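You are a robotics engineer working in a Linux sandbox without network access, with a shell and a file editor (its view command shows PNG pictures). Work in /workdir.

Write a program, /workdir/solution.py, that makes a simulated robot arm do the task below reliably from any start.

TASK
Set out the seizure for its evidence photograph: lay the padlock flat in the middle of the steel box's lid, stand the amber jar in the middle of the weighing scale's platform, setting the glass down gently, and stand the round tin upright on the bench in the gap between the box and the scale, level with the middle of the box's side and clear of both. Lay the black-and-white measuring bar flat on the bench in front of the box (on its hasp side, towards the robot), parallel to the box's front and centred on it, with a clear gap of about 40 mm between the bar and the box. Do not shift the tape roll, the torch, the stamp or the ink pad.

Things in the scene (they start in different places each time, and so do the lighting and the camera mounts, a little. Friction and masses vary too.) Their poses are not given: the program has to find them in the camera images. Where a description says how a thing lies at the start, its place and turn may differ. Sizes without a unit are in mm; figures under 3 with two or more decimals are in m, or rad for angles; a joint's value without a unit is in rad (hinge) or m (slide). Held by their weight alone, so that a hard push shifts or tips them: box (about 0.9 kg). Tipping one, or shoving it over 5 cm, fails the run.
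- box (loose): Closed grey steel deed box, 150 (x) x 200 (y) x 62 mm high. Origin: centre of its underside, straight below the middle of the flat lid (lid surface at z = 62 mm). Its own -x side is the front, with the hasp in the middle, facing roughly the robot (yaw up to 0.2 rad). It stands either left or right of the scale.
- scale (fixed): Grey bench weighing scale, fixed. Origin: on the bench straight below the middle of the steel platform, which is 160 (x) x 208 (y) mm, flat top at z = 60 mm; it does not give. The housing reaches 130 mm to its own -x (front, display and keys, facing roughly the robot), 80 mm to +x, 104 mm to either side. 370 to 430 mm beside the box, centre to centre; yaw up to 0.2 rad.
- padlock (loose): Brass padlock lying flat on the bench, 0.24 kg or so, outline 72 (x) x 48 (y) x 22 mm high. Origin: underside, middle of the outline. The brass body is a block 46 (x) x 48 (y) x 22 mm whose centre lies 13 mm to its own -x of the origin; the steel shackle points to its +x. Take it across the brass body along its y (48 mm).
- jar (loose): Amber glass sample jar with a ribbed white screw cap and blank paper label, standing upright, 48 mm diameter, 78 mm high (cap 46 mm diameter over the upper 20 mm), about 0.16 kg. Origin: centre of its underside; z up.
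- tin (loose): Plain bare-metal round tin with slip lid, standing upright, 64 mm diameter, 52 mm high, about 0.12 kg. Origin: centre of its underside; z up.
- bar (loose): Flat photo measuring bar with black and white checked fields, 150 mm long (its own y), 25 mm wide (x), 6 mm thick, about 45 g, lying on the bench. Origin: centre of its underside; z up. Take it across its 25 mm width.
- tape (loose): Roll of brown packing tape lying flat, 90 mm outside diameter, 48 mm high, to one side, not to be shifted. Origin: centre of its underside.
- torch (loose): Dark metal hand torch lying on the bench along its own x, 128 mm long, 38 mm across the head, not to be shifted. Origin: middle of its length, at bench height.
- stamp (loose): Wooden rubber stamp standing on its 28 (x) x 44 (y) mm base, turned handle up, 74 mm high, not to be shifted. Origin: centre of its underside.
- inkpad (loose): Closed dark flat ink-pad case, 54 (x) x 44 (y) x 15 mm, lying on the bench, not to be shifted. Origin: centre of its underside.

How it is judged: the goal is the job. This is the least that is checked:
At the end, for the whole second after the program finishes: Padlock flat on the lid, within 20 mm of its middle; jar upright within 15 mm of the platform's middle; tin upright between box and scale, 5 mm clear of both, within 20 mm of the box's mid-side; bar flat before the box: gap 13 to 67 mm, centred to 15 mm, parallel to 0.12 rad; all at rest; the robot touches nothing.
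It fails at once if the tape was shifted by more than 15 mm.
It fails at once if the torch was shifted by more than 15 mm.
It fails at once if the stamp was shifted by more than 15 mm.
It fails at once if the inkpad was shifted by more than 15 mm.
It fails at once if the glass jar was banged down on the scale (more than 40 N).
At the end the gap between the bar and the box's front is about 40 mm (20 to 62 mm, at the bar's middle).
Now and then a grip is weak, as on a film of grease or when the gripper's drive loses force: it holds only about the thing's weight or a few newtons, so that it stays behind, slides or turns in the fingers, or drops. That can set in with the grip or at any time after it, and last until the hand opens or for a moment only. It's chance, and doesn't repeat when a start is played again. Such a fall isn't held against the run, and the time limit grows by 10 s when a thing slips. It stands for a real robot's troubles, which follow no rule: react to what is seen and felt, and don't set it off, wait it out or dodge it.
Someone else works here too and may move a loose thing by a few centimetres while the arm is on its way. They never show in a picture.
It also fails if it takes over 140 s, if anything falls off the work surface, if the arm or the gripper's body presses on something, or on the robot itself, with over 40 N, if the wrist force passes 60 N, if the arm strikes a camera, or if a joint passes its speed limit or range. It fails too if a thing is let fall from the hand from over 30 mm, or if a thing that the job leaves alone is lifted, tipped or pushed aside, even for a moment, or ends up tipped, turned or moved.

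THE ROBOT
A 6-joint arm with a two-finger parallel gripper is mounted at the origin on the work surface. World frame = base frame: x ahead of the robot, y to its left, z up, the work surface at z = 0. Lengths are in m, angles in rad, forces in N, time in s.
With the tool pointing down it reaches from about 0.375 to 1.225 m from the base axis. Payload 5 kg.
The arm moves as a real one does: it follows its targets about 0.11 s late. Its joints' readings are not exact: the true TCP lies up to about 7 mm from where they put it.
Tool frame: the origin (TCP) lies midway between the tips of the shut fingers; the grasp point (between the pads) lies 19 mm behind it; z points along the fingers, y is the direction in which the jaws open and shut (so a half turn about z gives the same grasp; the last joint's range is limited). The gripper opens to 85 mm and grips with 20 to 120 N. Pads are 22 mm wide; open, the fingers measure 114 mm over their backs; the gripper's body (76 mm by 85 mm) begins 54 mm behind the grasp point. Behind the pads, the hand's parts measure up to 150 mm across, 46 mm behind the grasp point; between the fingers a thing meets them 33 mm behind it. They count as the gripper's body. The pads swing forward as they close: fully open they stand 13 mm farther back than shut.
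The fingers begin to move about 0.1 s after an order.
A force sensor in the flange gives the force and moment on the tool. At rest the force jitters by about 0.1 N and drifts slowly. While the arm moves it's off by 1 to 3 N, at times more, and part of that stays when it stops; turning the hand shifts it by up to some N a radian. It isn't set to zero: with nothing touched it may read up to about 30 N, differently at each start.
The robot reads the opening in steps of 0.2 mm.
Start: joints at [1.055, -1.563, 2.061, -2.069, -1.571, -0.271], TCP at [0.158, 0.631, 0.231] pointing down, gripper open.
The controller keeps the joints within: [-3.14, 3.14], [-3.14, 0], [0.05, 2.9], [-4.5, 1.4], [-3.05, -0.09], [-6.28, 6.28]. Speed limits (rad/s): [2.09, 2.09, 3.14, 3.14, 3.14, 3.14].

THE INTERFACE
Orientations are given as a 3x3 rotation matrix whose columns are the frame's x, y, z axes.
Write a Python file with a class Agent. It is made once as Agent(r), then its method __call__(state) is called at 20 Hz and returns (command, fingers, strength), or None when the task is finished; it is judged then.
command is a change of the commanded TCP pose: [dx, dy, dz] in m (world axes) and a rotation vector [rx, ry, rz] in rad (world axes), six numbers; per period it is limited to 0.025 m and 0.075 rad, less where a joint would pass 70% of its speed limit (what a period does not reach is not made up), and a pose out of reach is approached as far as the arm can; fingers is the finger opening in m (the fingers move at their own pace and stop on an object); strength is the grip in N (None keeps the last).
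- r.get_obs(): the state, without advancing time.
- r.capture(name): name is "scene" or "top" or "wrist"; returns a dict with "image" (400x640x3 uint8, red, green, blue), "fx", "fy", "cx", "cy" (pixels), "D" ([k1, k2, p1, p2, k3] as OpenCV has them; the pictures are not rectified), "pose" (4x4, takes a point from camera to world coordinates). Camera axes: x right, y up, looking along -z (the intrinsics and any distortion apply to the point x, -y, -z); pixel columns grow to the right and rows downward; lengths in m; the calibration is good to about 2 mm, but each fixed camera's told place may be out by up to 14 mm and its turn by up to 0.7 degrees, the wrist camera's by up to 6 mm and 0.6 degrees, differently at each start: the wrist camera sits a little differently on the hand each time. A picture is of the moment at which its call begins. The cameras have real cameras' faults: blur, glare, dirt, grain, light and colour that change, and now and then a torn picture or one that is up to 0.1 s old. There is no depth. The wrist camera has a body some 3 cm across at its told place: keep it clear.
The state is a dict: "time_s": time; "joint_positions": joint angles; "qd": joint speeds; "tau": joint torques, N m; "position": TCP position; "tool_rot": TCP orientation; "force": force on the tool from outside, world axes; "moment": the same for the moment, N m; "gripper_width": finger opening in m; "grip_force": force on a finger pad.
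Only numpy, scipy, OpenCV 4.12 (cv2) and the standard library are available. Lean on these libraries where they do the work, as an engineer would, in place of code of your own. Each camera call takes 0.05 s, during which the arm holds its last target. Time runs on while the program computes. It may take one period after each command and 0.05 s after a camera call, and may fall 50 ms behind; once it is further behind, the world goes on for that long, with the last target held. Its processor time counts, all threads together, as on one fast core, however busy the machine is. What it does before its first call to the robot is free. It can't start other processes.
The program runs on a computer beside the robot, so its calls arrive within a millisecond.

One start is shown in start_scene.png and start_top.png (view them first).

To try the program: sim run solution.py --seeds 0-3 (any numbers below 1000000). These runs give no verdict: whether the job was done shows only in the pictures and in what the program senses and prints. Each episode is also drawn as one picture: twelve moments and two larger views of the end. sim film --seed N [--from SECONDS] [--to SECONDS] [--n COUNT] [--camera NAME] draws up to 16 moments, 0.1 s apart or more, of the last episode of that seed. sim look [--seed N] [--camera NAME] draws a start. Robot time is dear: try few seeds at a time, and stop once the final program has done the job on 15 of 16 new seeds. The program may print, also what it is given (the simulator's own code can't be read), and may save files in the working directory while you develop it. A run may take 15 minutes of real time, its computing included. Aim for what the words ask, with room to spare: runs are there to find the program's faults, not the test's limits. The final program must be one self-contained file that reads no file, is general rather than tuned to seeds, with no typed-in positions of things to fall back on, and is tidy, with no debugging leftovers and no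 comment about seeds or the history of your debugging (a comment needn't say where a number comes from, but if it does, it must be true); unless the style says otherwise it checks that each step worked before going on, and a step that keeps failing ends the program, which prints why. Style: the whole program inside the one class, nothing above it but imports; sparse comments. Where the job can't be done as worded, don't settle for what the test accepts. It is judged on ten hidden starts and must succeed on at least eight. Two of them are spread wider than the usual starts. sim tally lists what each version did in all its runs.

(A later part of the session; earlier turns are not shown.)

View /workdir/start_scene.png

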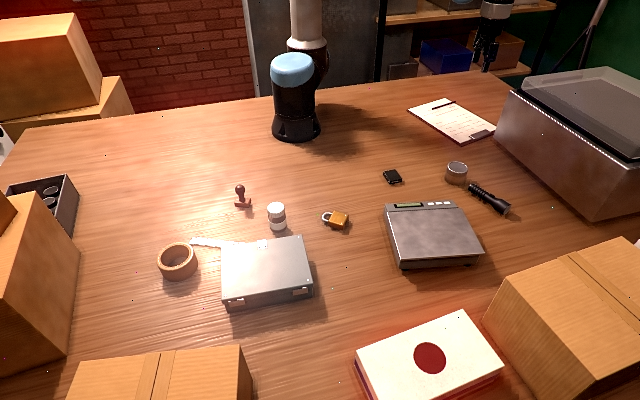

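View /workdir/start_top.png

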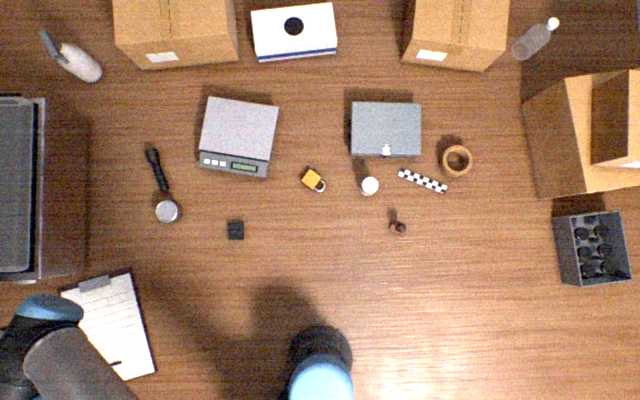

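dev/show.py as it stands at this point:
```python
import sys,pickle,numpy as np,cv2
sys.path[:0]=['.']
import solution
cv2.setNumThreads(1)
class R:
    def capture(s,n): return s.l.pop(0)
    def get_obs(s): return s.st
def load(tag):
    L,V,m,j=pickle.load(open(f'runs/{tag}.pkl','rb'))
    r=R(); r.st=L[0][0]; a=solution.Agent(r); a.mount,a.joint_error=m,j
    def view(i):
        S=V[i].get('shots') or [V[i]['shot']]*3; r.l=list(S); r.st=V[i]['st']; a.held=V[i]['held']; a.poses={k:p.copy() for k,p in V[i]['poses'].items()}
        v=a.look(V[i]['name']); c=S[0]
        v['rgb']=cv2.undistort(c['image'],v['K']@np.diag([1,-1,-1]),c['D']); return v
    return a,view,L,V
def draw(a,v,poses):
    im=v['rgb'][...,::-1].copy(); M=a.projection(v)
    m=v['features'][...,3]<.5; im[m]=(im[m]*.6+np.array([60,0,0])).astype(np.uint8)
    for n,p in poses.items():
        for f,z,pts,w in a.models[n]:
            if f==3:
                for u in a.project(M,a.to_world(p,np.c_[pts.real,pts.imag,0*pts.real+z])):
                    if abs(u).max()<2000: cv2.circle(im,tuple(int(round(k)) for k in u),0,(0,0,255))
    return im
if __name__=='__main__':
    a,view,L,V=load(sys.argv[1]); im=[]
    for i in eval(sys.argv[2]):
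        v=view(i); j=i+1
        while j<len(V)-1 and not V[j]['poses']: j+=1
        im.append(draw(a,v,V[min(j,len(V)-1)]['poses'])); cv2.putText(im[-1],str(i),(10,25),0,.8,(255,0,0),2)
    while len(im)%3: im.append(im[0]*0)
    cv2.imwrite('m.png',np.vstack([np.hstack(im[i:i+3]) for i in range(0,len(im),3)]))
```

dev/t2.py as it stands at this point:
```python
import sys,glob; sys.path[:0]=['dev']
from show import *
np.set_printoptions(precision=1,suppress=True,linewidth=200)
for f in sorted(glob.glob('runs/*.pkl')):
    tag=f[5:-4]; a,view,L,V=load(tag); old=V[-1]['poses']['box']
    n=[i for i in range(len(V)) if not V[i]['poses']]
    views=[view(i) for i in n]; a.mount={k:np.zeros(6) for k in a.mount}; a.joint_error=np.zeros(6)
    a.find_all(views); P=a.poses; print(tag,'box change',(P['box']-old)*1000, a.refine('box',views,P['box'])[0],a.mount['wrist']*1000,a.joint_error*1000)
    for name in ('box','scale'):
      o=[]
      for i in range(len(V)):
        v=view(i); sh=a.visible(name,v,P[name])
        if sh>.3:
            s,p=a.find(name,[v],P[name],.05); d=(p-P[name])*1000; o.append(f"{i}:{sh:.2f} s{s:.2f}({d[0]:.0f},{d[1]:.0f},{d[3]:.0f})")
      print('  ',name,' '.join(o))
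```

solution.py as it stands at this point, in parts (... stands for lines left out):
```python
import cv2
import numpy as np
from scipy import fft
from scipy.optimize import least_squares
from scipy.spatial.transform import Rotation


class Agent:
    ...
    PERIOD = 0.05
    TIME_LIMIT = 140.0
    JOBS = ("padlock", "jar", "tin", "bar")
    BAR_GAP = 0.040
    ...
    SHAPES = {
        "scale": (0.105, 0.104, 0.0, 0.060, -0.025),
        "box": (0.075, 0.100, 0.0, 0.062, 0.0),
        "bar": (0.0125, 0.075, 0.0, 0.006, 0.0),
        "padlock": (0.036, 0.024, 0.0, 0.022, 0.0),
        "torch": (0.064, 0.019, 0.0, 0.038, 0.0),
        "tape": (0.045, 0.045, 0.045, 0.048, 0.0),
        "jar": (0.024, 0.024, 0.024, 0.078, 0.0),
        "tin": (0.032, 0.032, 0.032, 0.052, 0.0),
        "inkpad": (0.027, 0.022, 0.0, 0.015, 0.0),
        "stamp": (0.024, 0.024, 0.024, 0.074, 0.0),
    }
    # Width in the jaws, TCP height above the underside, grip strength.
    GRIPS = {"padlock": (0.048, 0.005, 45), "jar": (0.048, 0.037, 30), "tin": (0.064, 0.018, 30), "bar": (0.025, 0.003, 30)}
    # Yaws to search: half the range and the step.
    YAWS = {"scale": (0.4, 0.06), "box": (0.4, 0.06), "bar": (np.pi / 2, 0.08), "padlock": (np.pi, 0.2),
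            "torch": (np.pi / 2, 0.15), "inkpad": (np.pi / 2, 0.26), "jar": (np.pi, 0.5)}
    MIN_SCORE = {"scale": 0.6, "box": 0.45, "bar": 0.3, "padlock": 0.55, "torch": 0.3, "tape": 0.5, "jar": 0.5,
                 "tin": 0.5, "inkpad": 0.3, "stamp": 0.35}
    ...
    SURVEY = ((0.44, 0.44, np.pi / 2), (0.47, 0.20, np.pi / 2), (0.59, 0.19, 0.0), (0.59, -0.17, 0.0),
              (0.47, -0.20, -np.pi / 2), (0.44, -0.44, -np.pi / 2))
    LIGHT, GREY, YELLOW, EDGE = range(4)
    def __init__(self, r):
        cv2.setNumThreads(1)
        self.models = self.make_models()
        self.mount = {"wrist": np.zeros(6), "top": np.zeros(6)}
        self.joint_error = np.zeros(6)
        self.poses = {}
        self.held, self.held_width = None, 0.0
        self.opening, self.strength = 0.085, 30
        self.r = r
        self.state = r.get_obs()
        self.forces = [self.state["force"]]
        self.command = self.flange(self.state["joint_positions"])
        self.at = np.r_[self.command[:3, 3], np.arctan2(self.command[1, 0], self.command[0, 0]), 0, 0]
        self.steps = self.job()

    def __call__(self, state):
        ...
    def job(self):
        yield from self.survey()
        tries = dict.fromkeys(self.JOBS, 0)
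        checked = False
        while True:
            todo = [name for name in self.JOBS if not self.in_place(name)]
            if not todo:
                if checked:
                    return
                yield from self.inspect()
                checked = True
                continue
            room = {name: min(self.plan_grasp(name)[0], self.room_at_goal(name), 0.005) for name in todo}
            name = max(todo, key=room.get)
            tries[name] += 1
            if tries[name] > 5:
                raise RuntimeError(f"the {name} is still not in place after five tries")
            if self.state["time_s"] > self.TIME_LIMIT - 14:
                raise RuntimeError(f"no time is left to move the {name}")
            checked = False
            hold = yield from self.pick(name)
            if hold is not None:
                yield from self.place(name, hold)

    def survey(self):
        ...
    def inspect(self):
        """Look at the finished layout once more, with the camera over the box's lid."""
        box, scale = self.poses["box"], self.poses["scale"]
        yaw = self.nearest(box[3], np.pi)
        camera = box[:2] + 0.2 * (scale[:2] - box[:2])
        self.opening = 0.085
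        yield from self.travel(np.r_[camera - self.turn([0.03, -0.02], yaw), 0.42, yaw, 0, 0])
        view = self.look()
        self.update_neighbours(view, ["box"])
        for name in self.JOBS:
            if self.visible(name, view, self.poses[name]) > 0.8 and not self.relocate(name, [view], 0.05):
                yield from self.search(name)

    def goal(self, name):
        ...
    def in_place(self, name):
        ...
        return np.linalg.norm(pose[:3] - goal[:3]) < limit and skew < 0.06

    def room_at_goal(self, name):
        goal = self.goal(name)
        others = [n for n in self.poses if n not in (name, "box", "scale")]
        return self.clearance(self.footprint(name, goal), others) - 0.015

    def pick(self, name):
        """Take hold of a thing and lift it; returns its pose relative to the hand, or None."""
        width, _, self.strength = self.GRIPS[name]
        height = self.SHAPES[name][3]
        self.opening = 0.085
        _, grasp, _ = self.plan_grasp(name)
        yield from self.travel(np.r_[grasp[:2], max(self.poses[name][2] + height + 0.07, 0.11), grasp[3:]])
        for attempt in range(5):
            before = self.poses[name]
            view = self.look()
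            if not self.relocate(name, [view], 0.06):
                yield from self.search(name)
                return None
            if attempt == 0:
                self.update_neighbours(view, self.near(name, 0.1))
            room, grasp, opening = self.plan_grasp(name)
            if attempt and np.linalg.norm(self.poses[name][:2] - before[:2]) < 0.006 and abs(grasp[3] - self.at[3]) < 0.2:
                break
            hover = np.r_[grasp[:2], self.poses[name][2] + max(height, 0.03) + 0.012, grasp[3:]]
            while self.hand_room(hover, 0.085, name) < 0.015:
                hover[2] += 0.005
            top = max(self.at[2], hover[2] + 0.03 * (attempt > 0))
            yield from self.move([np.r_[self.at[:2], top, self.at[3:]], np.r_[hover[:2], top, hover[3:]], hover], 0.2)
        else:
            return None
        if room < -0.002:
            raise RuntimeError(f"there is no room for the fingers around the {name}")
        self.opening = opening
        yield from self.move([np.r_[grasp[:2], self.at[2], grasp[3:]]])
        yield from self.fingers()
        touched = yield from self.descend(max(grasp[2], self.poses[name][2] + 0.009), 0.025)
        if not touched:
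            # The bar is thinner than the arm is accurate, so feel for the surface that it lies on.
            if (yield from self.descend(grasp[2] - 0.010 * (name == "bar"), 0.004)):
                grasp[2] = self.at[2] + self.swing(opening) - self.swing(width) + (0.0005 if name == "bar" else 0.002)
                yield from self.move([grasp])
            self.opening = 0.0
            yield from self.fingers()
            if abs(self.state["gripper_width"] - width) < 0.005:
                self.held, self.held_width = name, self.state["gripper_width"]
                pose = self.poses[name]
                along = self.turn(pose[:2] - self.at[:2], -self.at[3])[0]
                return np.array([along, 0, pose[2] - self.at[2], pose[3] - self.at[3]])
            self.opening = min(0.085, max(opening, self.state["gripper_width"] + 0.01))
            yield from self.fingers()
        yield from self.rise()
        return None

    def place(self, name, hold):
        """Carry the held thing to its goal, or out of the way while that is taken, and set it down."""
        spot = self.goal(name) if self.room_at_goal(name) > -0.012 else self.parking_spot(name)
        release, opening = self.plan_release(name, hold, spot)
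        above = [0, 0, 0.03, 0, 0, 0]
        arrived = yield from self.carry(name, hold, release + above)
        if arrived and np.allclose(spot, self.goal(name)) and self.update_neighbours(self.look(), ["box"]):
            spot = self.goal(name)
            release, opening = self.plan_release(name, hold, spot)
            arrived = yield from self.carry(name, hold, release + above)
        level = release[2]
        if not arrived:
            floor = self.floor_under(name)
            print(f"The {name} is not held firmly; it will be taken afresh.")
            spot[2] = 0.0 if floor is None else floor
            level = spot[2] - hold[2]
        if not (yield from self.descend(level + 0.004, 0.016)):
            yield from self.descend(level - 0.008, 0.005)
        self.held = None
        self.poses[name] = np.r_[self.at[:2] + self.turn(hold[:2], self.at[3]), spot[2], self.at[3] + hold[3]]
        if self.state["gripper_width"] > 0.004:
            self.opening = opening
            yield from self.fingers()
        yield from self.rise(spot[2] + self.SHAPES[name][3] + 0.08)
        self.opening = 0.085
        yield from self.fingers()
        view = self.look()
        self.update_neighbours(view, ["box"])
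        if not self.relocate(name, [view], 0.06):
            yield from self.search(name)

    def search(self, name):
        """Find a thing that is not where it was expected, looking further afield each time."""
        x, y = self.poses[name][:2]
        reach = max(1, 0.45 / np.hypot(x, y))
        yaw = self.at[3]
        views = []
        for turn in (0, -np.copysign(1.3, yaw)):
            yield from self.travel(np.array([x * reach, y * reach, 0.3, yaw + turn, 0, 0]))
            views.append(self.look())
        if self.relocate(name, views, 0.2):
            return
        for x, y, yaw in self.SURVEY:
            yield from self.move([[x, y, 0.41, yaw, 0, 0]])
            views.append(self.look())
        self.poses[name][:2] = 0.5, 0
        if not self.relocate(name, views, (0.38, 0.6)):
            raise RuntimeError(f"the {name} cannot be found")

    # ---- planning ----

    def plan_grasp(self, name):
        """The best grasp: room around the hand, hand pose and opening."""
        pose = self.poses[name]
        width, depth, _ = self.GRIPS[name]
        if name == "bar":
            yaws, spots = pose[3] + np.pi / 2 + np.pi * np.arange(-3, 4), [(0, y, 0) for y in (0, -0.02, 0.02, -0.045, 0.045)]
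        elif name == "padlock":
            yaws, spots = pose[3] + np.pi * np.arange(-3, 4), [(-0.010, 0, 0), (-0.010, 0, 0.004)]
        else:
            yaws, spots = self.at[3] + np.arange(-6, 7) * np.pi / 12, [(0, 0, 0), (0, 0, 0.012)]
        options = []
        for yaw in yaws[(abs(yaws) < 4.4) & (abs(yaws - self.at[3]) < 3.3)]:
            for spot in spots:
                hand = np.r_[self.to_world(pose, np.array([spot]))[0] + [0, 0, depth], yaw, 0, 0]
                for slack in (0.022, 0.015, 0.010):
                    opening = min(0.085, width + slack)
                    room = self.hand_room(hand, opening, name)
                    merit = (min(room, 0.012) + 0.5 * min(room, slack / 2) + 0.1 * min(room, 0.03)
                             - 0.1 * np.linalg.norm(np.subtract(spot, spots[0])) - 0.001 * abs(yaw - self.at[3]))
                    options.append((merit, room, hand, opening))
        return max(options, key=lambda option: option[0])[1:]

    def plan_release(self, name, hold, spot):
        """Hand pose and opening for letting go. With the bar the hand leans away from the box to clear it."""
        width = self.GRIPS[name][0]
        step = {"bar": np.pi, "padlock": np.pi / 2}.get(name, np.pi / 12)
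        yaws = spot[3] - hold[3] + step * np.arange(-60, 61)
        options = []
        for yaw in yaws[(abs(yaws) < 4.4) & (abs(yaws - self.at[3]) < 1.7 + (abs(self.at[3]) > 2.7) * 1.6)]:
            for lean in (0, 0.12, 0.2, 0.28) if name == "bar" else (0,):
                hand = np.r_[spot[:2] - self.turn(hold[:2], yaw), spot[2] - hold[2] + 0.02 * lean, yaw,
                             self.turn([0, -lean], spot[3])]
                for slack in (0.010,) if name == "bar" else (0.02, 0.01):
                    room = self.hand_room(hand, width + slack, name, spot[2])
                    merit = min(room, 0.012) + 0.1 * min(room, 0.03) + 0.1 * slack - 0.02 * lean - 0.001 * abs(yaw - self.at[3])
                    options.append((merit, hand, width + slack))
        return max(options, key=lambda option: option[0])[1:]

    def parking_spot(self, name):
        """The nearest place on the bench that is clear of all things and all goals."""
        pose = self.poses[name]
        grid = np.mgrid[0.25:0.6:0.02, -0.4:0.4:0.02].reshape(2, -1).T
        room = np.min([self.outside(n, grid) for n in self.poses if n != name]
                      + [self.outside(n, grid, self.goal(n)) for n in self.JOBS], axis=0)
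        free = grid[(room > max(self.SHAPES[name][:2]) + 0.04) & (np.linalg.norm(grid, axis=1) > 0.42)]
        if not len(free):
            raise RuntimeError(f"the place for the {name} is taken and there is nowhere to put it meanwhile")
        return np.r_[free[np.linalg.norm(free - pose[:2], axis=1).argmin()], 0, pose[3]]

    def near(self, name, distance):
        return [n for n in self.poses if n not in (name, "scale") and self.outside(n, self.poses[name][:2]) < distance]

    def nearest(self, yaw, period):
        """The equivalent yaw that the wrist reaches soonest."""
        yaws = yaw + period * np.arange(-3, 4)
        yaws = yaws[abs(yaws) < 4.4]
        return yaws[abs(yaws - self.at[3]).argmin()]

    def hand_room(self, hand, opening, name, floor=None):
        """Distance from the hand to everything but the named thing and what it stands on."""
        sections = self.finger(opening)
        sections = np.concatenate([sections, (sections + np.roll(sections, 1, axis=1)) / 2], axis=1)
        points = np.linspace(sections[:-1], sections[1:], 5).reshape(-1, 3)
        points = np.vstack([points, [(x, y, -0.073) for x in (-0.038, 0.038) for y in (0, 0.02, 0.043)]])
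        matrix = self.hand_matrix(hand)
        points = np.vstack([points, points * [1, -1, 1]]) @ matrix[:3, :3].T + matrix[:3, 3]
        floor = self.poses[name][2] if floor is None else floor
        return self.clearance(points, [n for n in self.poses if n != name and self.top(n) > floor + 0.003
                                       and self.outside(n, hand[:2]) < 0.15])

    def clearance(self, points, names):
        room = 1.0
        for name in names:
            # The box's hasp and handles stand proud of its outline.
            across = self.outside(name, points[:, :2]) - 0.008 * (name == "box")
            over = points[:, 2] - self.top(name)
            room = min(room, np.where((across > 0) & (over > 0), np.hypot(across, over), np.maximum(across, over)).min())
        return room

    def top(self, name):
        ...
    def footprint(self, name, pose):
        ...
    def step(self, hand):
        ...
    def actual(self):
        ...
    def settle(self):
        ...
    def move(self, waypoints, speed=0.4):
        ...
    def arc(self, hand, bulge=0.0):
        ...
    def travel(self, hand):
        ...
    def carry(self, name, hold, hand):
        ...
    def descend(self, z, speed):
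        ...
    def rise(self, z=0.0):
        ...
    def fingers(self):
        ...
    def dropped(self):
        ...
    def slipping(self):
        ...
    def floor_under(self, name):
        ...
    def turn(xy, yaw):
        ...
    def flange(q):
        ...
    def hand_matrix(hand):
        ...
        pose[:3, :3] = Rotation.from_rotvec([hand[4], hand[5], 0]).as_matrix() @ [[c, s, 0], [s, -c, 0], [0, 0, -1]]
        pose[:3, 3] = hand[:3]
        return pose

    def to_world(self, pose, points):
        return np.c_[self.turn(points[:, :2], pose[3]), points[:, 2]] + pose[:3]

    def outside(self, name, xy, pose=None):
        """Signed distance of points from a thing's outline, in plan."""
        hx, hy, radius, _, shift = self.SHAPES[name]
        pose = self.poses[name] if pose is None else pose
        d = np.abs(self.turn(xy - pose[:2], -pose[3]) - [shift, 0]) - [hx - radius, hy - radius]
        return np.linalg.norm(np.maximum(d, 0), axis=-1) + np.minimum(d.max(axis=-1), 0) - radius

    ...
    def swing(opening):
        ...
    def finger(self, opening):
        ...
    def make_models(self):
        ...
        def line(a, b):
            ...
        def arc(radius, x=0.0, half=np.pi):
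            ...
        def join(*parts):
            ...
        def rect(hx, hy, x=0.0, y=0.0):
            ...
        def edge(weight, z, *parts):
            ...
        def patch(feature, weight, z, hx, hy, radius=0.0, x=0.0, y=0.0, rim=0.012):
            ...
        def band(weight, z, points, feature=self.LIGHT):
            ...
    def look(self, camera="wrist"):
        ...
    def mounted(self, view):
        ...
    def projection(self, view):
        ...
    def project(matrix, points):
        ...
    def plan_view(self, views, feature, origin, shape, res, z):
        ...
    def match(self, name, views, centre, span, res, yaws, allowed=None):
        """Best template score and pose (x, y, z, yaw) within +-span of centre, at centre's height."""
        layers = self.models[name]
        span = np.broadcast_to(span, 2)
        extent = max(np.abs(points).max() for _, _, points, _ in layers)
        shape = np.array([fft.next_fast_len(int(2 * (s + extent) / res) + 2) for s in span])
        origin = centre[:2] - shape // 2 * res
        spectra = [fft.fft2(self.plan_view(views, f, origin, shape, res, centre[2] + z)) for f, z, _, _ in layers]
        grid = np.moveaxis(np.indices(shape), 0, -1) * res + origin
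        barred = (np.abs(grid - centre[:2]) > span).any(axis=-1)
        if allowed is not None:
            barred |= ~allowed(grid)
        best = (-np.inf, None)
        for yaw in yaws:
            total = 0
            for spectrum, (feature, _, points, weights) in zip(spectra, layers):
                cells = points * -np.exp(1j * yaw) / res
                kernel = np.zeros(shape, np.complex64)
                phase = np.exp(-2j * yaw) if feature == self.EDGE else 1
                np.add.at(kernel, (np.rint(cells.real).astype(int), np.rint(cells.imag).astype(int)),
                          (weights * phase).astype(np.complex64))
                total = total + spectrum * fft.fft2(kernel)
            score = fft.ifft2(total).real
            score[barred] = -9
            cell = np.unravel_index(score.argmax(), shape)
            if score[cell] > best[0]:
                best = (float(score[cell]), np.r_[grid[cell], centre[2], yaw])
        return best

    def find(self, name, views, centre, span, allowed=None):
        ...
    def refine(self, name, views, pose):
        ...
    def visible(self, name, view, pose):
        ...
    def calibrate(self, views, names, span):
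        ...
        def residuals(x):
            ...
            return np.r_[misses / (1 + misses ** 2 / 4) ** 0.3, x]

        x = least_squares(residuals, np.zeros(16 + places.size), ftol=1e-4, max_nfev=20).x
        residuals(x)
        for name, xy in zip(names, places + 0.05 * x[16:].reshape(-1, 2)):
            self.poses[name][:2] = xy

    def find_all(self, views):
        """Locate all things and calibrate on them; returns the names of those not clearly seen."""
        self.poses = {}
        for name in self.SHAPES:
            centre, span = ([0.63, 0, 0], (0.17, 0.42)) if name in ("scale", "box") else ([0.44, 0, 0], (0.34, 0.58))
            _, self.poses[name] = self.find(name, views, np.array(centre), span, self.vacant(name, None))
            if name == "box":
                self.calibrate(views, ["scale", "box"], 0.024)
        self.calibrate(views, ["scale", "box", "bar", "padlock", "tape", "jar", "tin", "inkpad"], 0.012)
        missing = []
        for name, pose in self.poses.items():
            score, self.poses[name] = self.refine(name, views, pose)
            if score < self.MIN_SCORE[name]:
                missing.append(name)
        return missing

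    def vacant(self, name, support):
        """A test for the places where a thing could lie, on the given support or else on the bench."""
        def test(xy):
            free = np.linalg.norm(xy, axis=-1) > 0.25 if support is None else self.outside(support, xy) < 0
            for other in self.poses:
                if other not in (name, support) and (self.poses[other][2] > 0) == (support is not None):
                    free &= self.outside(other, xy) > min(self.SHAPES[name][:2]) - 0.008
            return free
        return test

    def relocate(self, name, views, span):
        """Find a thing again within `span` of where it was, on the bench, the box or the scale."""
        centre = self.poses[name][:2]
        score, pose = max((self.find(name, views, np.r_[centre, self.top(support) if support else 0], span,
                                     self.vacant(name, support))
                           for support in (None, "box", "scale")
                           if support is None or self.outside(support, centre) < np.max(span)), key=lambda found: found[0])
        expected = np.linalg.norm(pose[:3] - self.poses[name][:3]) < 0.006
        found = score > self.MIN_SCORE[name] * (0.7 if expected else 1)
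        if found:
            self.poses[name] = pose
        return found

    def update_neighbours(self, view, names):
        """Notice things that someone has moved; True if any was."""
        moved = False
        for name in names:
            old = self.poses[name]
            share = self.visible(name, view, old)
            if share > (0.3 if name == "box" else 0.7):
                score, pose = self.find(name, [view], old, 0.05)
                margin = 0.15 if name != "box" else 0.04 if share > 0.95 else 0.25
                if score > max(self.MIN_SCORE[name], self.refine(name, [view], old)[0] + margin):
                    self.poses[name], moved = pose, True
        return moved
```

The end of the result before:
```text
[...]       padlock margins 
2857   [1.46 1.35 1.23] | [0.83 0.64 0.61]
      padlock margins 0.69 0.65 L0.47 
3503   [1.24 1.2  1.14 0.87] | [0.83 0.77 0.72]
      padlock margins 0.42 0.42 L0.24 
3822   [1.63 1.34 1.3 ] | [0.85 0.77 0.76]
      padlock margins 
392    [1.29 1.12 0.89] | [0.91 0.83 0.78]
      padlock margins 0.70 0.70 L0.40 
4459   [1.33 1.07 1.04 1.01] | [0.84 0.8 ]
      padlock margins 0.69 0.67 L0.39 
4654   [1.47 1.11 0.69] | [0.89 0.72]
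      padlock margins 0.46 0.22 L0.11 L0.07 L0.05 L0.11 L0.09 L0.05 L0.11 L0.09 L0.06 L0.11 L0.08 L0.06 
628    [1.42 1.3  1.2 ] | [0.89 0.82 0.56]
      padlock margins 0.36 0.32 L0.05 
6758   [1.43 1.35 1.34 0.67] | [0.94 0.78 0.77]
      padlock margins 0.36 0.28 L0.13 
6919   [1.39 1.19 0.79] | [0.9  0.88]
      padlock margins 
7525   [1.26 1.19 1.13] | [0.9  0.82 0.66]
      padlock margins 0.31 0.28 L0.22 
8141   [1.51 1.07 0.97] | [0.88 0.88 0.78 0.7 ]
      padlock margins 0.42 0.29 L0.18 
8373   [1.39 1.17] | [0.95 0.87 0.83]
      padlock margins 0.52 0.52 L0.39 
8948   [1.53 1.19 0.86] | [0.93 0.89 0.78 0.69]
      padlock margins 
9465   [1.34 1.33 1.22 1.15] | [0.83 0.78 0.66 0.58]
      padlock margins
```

```bash
cd /workdir; python3 - <<'E'
s=open('solution.py').read()
def cut(a,b,new):
    global s
    i=s.index(a); j=s.index(b,i); s=s[:i]+new+s[j:]
def rep(a,b):
    global s
    assert a in s,a
    s=s.replace(a,b)
rep('''        "stamp": (0.024, 0.024, 0.024, 0.074, 0.0),
    }
''','''        "stamp": (0.016, 0.016, 0.016, 0.074, 0.0),
    }
    # Parts that stand proud of the outline: the box's hasp and handles, the stamp's base.
    PARTS = {"box": [(0.008, 0.013, 0.0, 0.062, -0.078), (0.042, 0.110, 0.0, 0.055, 0.0)],
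             "stamp": [(0.026, 0.026, 0.026, 0.024, 0.0)]}
''')
rep('''def outside(self, name, xy, pose=None):''','''def outside(self, name, xy, pose=None, shape=None):''')
rep("shift = self.SHAPES[name]\n","shift = shape or self.SHAPES[name]\n")
cut("        for name in names:\n            # The box's hasp","        return room",'''        for name in names:
            for shape in [self.SHAPES[name]] + self.PARTS.get(name, []):
                across = self.outside(name, points[:, :2], shape=shape)
                over = points[:, 2] - self.poses[name][2] - shape[3]
                room = min(room, np.where((across > 0) & (over > 0), np.hypot(across, over), np.maximum(across, over)).min())
''')
cut("    def plan_grasp(","    def parking_spot(",'''    def plan_grasp(self, name):
        """The best grasp: room around the hand, hand pose, the thing's width in the jaws and the opening."""
        pose = self.poses[name]
        width, depth, _ = self.GRIPS[name]
        # Each grip: cost, yaw and place relative to the thing, width.
        if name == "bar":
            grips = [(0.1 * abs(y), np.pi / 2, (0, y, 0), width) for y in (0, -0.02, 0.02, -0.045, 0.045)]
        elif name == "padlock":
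            grips = [(0.15 * abs(x) + 0.3 * z, 0, (x - 0.010, 0, z), width) for x in (0, -0.010, 0.008) for z in (0, 0.005)]
            grips.append((0.008, np.pi / 2, (0, 0, -0.006), 0.072))
        else:
            grips = [(0.15 * z, turn, (0, 0, z), width) for turn in np.arange(12) * np.pi / 12 for z in (0, 0.012)]
        options = []
        for (cost, turn, place, width), pitch, slack in product(grips, (0, -0.25, 0.25), (0.022, 0.015, 0.010)):
            if name == "bar" and pitch:
                continue
            place = self.to_world(pose, np.array([place]))[0] + [0, 0, depth + 0.011 * abs(pitch)]
            for yaw in self.yaws(pose[3] + turn, np.pi):
                options.append((cost + 0.012 * abs(pitch) + 0.25 * (0.022 - slack) + 0.001 * abs(yaw - self.at[3]),
                                np.r_[place, yaw, self.turn([0, pitch], yaw)], width, min(0.085, width + slack)))
        return self.roomiest(options, name, pose[2])

    def plan_release(self, name, hold, spot):
        """Hand pose and opening for letting go. With the bar the hand leans away from the box to clear it."""
        leans, slacks = ((0, 0.12, 0.2, 0.28), (0.011,)) if name == "bar" else ((0,), (0.021, 0.011))
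        yaws = self.yaws(spot[3] - hold[3], {"bar": np.pi, "padlock": np.pi / 2}.get(name, np.pi / 12))
        options = []
        for yaw, lean, slack in product(yaws, leans, slacks):
            tilt = self.turn([0, hold[4]], yaw) + self.turn([0, -lean], spot[3])
            hand = np.r_[spot[:2] - self.turn(hold[:2], yaw), spot[2] - hold[2] + 0.02 * lean, yaw, tilt]
            options.append((0.02 * lean + 0.1 * (0.021 - slack) + 0.001 * abs(yaw - self.at[3]),
                            hand, min(0.085, self.held_width + slack)))
        return self.roomiest(options, name, spot[2])[1:]

    def roomiest(self, options, name, floor):
        """Of options (cost, hand pose, ..., opening), the one whose room is best worth its cost."""
        def worth(room):
            return min(room, 0.012) + 0.1 * min(room, 0.03)

        merit, best = -np.inf, None
        for cost, hand, *rest in sorted(options, key=lambda option: option[0]):
            if worth(1.0) - cost <= merit:
                break
            room = self.hand_room(hand, rest[-1], name, floor)
            if worth(room) - cost > merit:
                merit, best = worth(room) - cost, (room, hand, *rest)
        return best

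''')
cut("    def nearest(","    def hand_room(",'''    def yaws(self, yaw, period):
        """The equivalent yaws within the wrist's range, nearest first."""
        yaws = yaw + period * np.arange(-60, 61)
        return sorted(yaws[abs(yaws) < 4.4], key=lambda y: abs(y - self.at[3]))

''')
rep("self.nearest(box[3], np.pi)","self.yaws(box[3], np.pi)[0]")
rep("def hand_room(self, hand, opening, name, floor=None)","def hand_room(self, hand, opening, name, floor)")
rep("        floor = self.poses[name][2] if floor is None else floor\n","")
rep("import cv2\n","from itertools import product\n\nimport cv2\n")
cut("    def pick(","    # ---- planning",'''    def pick(self, name):
        """Take hold of a thing; returns its pose relative to the hand and the hand's pitch, or None."""
        plan = yield from self.approach(name)
        if plan is None:
            return None
        grasp, width, opening = plan
        pose = self.poses[name]
        self.opening, self.strength = opening, self.GRIPS[name][2]
        yield from self.fingers()
        yield from self.move([np.r_[grasp[:2], self.at[2], grasp[3:]]])
        if not (yield from self.descend(max(grasp[2], pose[2] + 0.009), 0.025)):
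            # The bar is thinner than the arm is accurate, so feel for the surface that it lies on.
            if (yield from self.descend(grasp[2] - 0.010 * (name == "bar"), 0.004)):
                grasp[2] = self.at[2] + self.swing(opening) - self.swing(width) + (0.0005 if name == "bar" else 0.002)
                yield from self.move([grasp])
            self.opening = 0.0
            yield from self.fingers()
            if abs(self.state["gripper_width"] - width) < 0.005:
                self.held, self.held_width = name, self.state["gripper_width"]
                along = self.turn(pose[:2] - self.at[:2], -self.at[3])[0]
                return np.array([along, 0, pose[2] - self.at[2], pose[3] - self.at[3], self.turn(self.at[4:], -self.at[3])[1]])
            self.opening = min(0.085, max(opening, self.state["gripper_width"] + 0.01))
            yield from self.fingers()
        print(f"The fingers did not get hold of the {name}.")
        yield from self.rise(self.top(name) + 0.07)
        return None

    def approach(self, name):
        """Come down over a thing in stages, looking again until it is seen twice in the same place."""
        self.opening = 0.085
        grasp = self.plan_grasp(name)[1]
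        yield from self.travel(np.r_[grasp[:2], max(self.top(name) + 0.07, 0.11), grasp[3], 0, 0])
        for attempt in range(5):
            before, view = self.poses[name], self.look()
            if not self.relocate(name, [view], 0.06):
                yield from self.search(name)
                return None
            if attempt == 0:
                self.update_neighbours(view, self.near(name, 0.1))
            room, grasp, width, opening = self.plan_grasp(name)
            if room < -0.003:
                print(f"There is no room for the fingers around the {name}.")
                return None
            if attempt and np.linalg.norm(self.poses[name][:3] - before[:3]) < 0.006 and abs(grasp[3] - self.at[3]) < 0.3:
                return grasp, width, opening
            floor = self.poses[name][2]
            hover = np.r_[grasp[:2], max(self.top(name), floor + 0.03) + 0.012, grasp[3], 0, 0]
            while self.hand_room(hover, 0.085, name, floor) < 0.015:
                hover[2] += 0.005
            over = max(self.at[2], self.top(name) + 0.07, 0.11)
            yield from self.move([np.r_[self.at[:2], over, self.at[3:]], np.r_[hover[:2], over, hover[3:]], hover], 0.2)
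        return None

    def place(self, name, hold):
        """Carry the held thing to its goal, or out of the way while that is taken, set it down and look at it."""
        free = self.room_at_goal(name) > -0.012
        for attempt in range(2):
            spot = self.goal(name) if free else self.parking_spot(name)
            release, opening = self.plan_release(name, hold, spot)
            arrived = yield from self.carry(name, hold, release + [0, 0, 0.028, 0, 0, 0])
            if attempt or not arrived or not self.update_neighbours(self.look(), ["box"]):
                break
        floor, level = spot[2], release[2]
        if not arrived:
            print(f"The {name} is not held firmly and will be taken afresh.")
            self.deadline += 10
            floor = self.floor_under(name) or 0.0
            level = floor - hold[2]
        # The slow stage makes the landing gentle, or confirms a touch that came early.
        yield from self.descend(level + 0.005, 0.016)
        yield from self.descend(level - 0.008, 0.005)
        if not self.dropped():
            self.opening = opening
            yield from self.fingers()
        self.held = None
        self.poses[name] = np.r_[self.at[:2] + self.turn(hold[:2], self.at[3]), floor, self.at[3] + hold[3]]
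        yield from self.rise(self.top(name) + 0.07)
        self.opening = 0.085
        yield from self.fingers()
        view = self.look()
        self.update_neighbours(view, ["box"])
        if not self.relocate(name, [view], 0.06):
            yield from self.search(name)

    def search(self, name):
        """Find a thing that is not where it was expected: nearby first, then all over the bench."""
        x, y = self.poses[name][:2] * max(1, 0.45 / np.hypot(*self.poses[name][:2]))
        nearby = [(x, y, 0.3, self.at[3] - turn * np.sign(self.at[3] or 1)) for turn in (0, 1.5)]
        for stations, span in ((nearby, 0.2), ([(x, y, 0.41, yaw) for x, y, yaw in self.SURVEY], 0.25)):
            found = []
            for station in stations:
                yield from self.travel(np.r_[station, 0, 0])
                found.append(self.locate(name, [self.look()], self.at[:2], span))
            score, pose = max(found, key=lambda result: result[0])
            if score > 1.1 * self.MIN_SCORE[name]:
                self.poses[name] = pose
                return
        raise RuntimeError(f"the {name} cannot be found the right way up")

''')
rep('''            if self.state["time_s"] > self.TIME_LIMIT - 14:''','''            if self.state["time_s"] > self.deadline - 13:''')
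rep("        self.poses = {}\n        self.held,","        self.poses = {}\n        self.deadline = self.TIME_LIMIT\n        self.held,")
rep("                if checked:\n",'                if checked or self.state["time_s"] > self.TIME_LIMIT - 6:\n')
cut("    def find_all(","        self.calibrate(views, [\"scale\", \"box\", \"bar\"",'''    def find_all(self, views):
        """Locate all things and calibrate on them; returns the names of those not clearly seen."""
        def likeness(pose):
            scores = [self.match("scale", [view], pose, 0.025, 0.002, pose[3] + np.array([-0.03, 0, 0.03]))[0]
                      for view in views if self.visible("scale", view, pose) > 0.7]
            return sum(sorted(scores)[-2:])

        # Of the two large grey things the scale is the one whose panel shows in single views.
        far_row = np.array([0.63, 0, 0]), (0.17, 0.42)
        _, first = self.find("scale", views, *far_row)
        _, second = self.find("scale", views, *far_row, lambda xy: abs(xy[..., 1] - first[1]) > 0.25)
        self.poses = {"scale": max(first, second, key=likeness)}
        _, self.poses["box"] = self.find("box", views, *far_row, self.vacant("box", None))
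        self.calibrate(views, ["scale", "box"], 0.024)
        for name in self.SHAPES:
            row = far_row if name in self.poses else (np.array([0.44, 0, 0]), (0.34, 0.58))
            if name != "scale":
                _, self.poses[name] = self.find(name, views, *row, self.vacant(name, None))
''')
cut("    def relocate(","        expected = np",'''    def locate(self, name, views, centre, span):
        """The best match within `span` of a point, on the bench, the box or the scale."""
        supports = [None] + [support for support in ("box", "scale") if self.outside(support, centre) < span]
        return max((self.find(name, views, np.r_[centre, self.top(support) if support else 0], span, self.vacant(name, support))
                    for support in supports), key=lambda result: result[0])

    def relocate(self, name, views, span):
        """Find a thing again near where it was; a weaker match will do at the very place expected."""
        score, pose = self.locate(name, views, self.poses[name][:2], span)
''')
rep('''            score[barred] = -9
''','''            if name == "padlock" and name in self.poses:
                # The shackle shows faintly against grey steel, so favour the way it was pointing.
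                score -= 0.06 * (1 - np.cos(yaw - self.poses[name][3]))
            score[barred] = -9
''')
rep('''            if attempt == 0:
                self.update''','''            if attempt == 0:
                self.update''')
open('solution.py','w').write(s)
E
cat > dev/t5.py <<'E'
import sys,glob,os,time; sys.path[:0]=['dev']
from show import *
from multiprocessing import Pool
np.set_printoptions(precision=1,suppress=True,linewidth=200)
def one(f):
    tag=f[5:-4]; a,view,L,V=load(tag)
    views=[view(i) for i in range(len(V)) if not V[i]['poses']]; a.mount={k:np.zeros(6) for k in a.mount}; a.joint_error=np.zeros(6)
    t=time.process_time(); m=a.find_all(views); t=f"{tag:6} {time.process_time()-t:.1f}s {m} "
    for n,p in a.poses.items():
        if n in('scale','box'): continue
        s=a.refine(n,views,p)[0]; vac=a.vacant(n,None)
        fp,q=a.find(n,views,np.array([.44,0,0]),(.34,.58),lambda g:vac(g)&(np.linalg.norm(g-p[:2],axis=-1)>(.09 if n in('bar','torch') else .04)))
        t+=f"{n} {s:.2f}/{fp:.2f}{'!' if s-fp<.2 else ' '} "
    t+=' room '+str(np.array([a.plan_grasp(n)[0]*1000 for n in a.JOBS]))+str(np.array([a.room_at_goal(n)*1000 for n in ('tin','bar')]))
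    return t,draw(a,views[0],a.poses)[60:330,120:540],a.poses
o=Pool(4).map(one,sorted(glob.glob('runs/*.pkl')))
print('\n'.join(k[0] for k in o)); im=[k[1] for k in o]
for n in o[0][2]:
    P=np.array([k[2][n] for k in o]); print(n,P[:,:2].min(0)*1000,P[:,:2].max(0)*1000,'r',np.hypot(*P[:,:2].T).min().round(3))
while len(im)%4: im.append(im[0]*0)
cv2.imwrite('m.png',np.vstack([np.hstack(im[i:i+4]) for i in range(0,len(im),4)]))
E
OMP_NUM_THREADS=1 python3 dev/t5.py
```

View /workdir/m.png

```text
10417  7.4s [] bar 0.79/0.32  padlock 1.15/0.31  torch 0.60/0.27  tape 0.92/0.17  jar 0.92/0.43  tin 1.07/0.32  inkpad 0.69/0.22  stamp 0.86/0.52   room [52.8 45.4 49.5  0.6][48.3 36.2]
1103   7.4s [] bar 0.86/0.35  padlock 1.17/0.31  torch 0.62/0.20  tape 0.88/0.14  jar 1.19/0.44  tin 1.12/0.31  inkpad 0.71/0.24  stamp 0.81/0.40   room [20.9 32.3 35.8 44.2][136.7  17.4]
13183  4.7s [] bar 0.75/0.32  padlock 1.19/0.40  torch 0.68/0.29  tape 0.91/0.17  jar 0.91/0.42  tin 1.06/0.35  inkpad 0.67/0.22  stamp 0.58/0.42!  room [41.7 63.2 34.6 19.1][65.7  6.4]
1550   6.4s [] bar 0.78/0.33  padlock 1.18/0.22  torch 0.46/0.24  tape 0.90/0.14  jar 0.90/0.40  tin 0.98/0.27  inkpad 0.67/0.25  stamp 0.61/0.49!  room [14.8 25.8 30.7 12.3][111.8 -19.4]
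17099  5.5s [] bar 0.76/0.34  padlock 1.20/0.31  torch 0.66/0.22  tape 0.95/0.12  jar 0.90/0.45  tin 0.96/0.23  inkpad 0.58/0.23  stamp 0.83/0.49   room [18.2 30.3 93.1 47.8][ 37.7 -32.1]
17679  4.3s [] bar 0.68/0.29  padlock 1.25/0.33  torch 0.68/0.26  tape 0.96/0.16  jar 0.99/0.41  tin 0.98/0.29  inkpad 0.69/0.24  stamp 0.84/0.49   room [14.5 38.  33.3 80.8][172.   23.1]
21480  5.0s [] bar 0.72/0.27  padlock 1.17/0.32  torch 0.55/0.33  tape 0.93/0.17  jar 0.83/0.46  tin 1.04/0.30  inkpad 0.68/0.22  stamp 0.63/0.50!  room [52.5 36.4 66.4 41.3][142.3 129.9]
2278   4.8s [] bar 0.65/0.26  padlock 1.18/0.28  torch 0.63/0.18  tape 0.92/0.16  jar 1.06/0.37  tin 1.06/0.25  inkpad 0.67/0.18  stamp 0.70/0.35   room [  62.5   75.1   36.5 1000. ][36.4 57.6]
24405  5.6s [] bar 0.76/0.30  padlock 1.06/0.26  torch 0.55/0.28  tape 0.86/0.16  jar 0.88/0.40  tin 1.01/0.28  inkpad 0.61/0.19  stamp 0.70/0.51!  room [55.4 45.  38.  72.6][72.2 14.6]
2857   7.3s [] bar 0.60/0.27  padlock 1.11/0.33  torch 0.53/0.22  tape 0.92/0.19  jar 0.81/0.54  tin 1.08/0.32  inkpad 0.60/0.26  stamp 0.84/0.55   room [35.6 63.4 27.5 14.8][57.8 79.5]
3503   6.6s [] bar 0.75/0.30  padlock 1.21/0.33  torch 0.69/0.24  tape 0.97/0.14  jar 0.74/0.40  tin 0.61/0.22  inkpad 0.58/0.26  stamp 0.77/0.50   room [19.1 75.9 76.3 14.6][ 86.5 100.9]
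3822   7.3s [] bar 0.75/0.30  padlock 1.28/0.34  torch 0.53/0.21  tape 1.03/0.15  jar 0.89/0.42  tin 1.12/0.30  inkpad 0.65/0.25  stamp 0.68/0.72!  room [  14.2   38.6   82.6 1000. ][129.3  70.5]
392    6.4s [] bar 0.74/0.32  padlock 1.24/0.31  torch 0.66/0.29  tape 0.84/0.17  jar 1.03/0.51  tin 1.02/0.27  inkpad 0.58/0.29  stamp 0.63/0.52!  room [23.9 34.6 25.8 41.3][190.3 -11.1]
4459   7.5s [] bar 0.80/0.35  padlock 1.25/0.33  torch 0.50/0.25  tape 0.94/0.13  jar 0.82/0.37  tin 0.98/0.26  inkpad 0.74/0.24  stamp 0.67/0.53!  room [66.8 32.2 37.8 17.8][137.4 -33.4]
4654   6.8s [] bar 0.80/0.32  padlock 1.25/0.32  torch 0.67/0.22  tape 0.90/0.16  jar 0.78/0.37  tin 1.09/0.29  inkpad 0.64/0.27  stamp 0.52/0.42!  room [35.6 60.1 27.5 18.5][191.7 -34.1]
628    6.8s [] bar 0.78/0.34  padlock 1.14/0.28  torch 0.53/0.23  tape 0.91/0.13  jar 1.00/0.45  tin 0.94/0.20  inkpad 0.68/0.26  stamp 0.74/0.42   room [18.6 30.2 32.5 41.2][-19.2  83. ]
6758   6.9s [] bar 0.83/0.35  padlock 1.18/0.38  torch 0.64/0.32  tape 0.92/0.15  jar 0.94/0.39  tin 1.05/0.29  inkpad 0.72/0.25  stamp 0.68/0.55!  room [ 81.2  39.  103.1  59.9][158.1  55.5]
6919   6.9s [] bar 0.87/0.36  padlock 1.12/0.33  torch 0.51/0.22  tape 0.99/0.15  jar 0.85/0.37  tin 1.04/0.23  inkpad 0.58/0.24  stamp 0.62/0.47!  room [95.2 60.1 34.7 41.6][133.1 128.7]
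7525   6.2s [] bar 0.85/0.34  padlock 1.16/0.32  torch 0.67/0.23  tape 0.95/0.20  jar 0.95/0.38  tin 1.05/0.33  inkpad 0.73/0.25  stamp 0.52/0.51!  room [ 37.  121.9  38.3  15.4][44.7 58.9]
8141   6.5s [] bar 0.71/0.30  padlock 1.16/0.30  torch 0.61/0.16  tape 0.87/0.14  jar 0.97/0.37  tin 1.08/0.24  inkpad 0.67/0.24  stamp 0.63/0.35   room [14.4 32.  49.  16.2][207.8  66.1]
8373   6.5s [] bar 0.52/0.21  padlock 1.15/0.29  torch 0.69/0.21  tape 1.01/0.18  jar 0.67/0.36  tin 1.04/0.25  inkpad 0.52/0.22  stamp 0.67/0.40   room [ 92.3  32.9 129.9  66.4][87.5 24.9]
8948   6.7s [] bar 0.72/0.28  padlock 1.11/0.35  torch 0.64/0.19  tape 0.96/0.16  jar 0.78/0.31  tin 0.98/0.23  inkpad 0.58/0.23  stamp 0.61/0.30   room [31.5 50.1 38.3 13.8][58.2 19.7]
9465   6.6s [] bar 0.65/0.27  padlock 1.21/0.33  torch 0.59/0.19  tape 0.99/0.14  jar 0.98/0.38  tin 1.00/0.27  inkpad 0.64/0.22  stamp 0.79/0.51   room [  12.9   43.3   32.5 1000. ][ 64.1 -37. ]
scale [ 577.3 -284.6] [690.8 305. ] r 0.612
box [ 577.1 -294.1] [698.1 282.8] r 0.589
bar [ 305.8 -457.7] [540.1 353.2] r 0.424
padlock [ 382.5 -365.1] [550.3 474.2] r 0.427
torch [ 517. -508.] [598. 479.] r 0.663
tape [ 518.4 -502.6] [611.  512.8] r 0.699
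jar [ 281.7 -353.6] [506.5 339.3] r 0.423
tin [ 301.9 -397.8] [509.5 465.4] r 0.425
inkpad [ 224.5 -354.4] [394.6 260. ] r 0.292
stamp [ 206. -235.] [374. 343.] r 0.282
```

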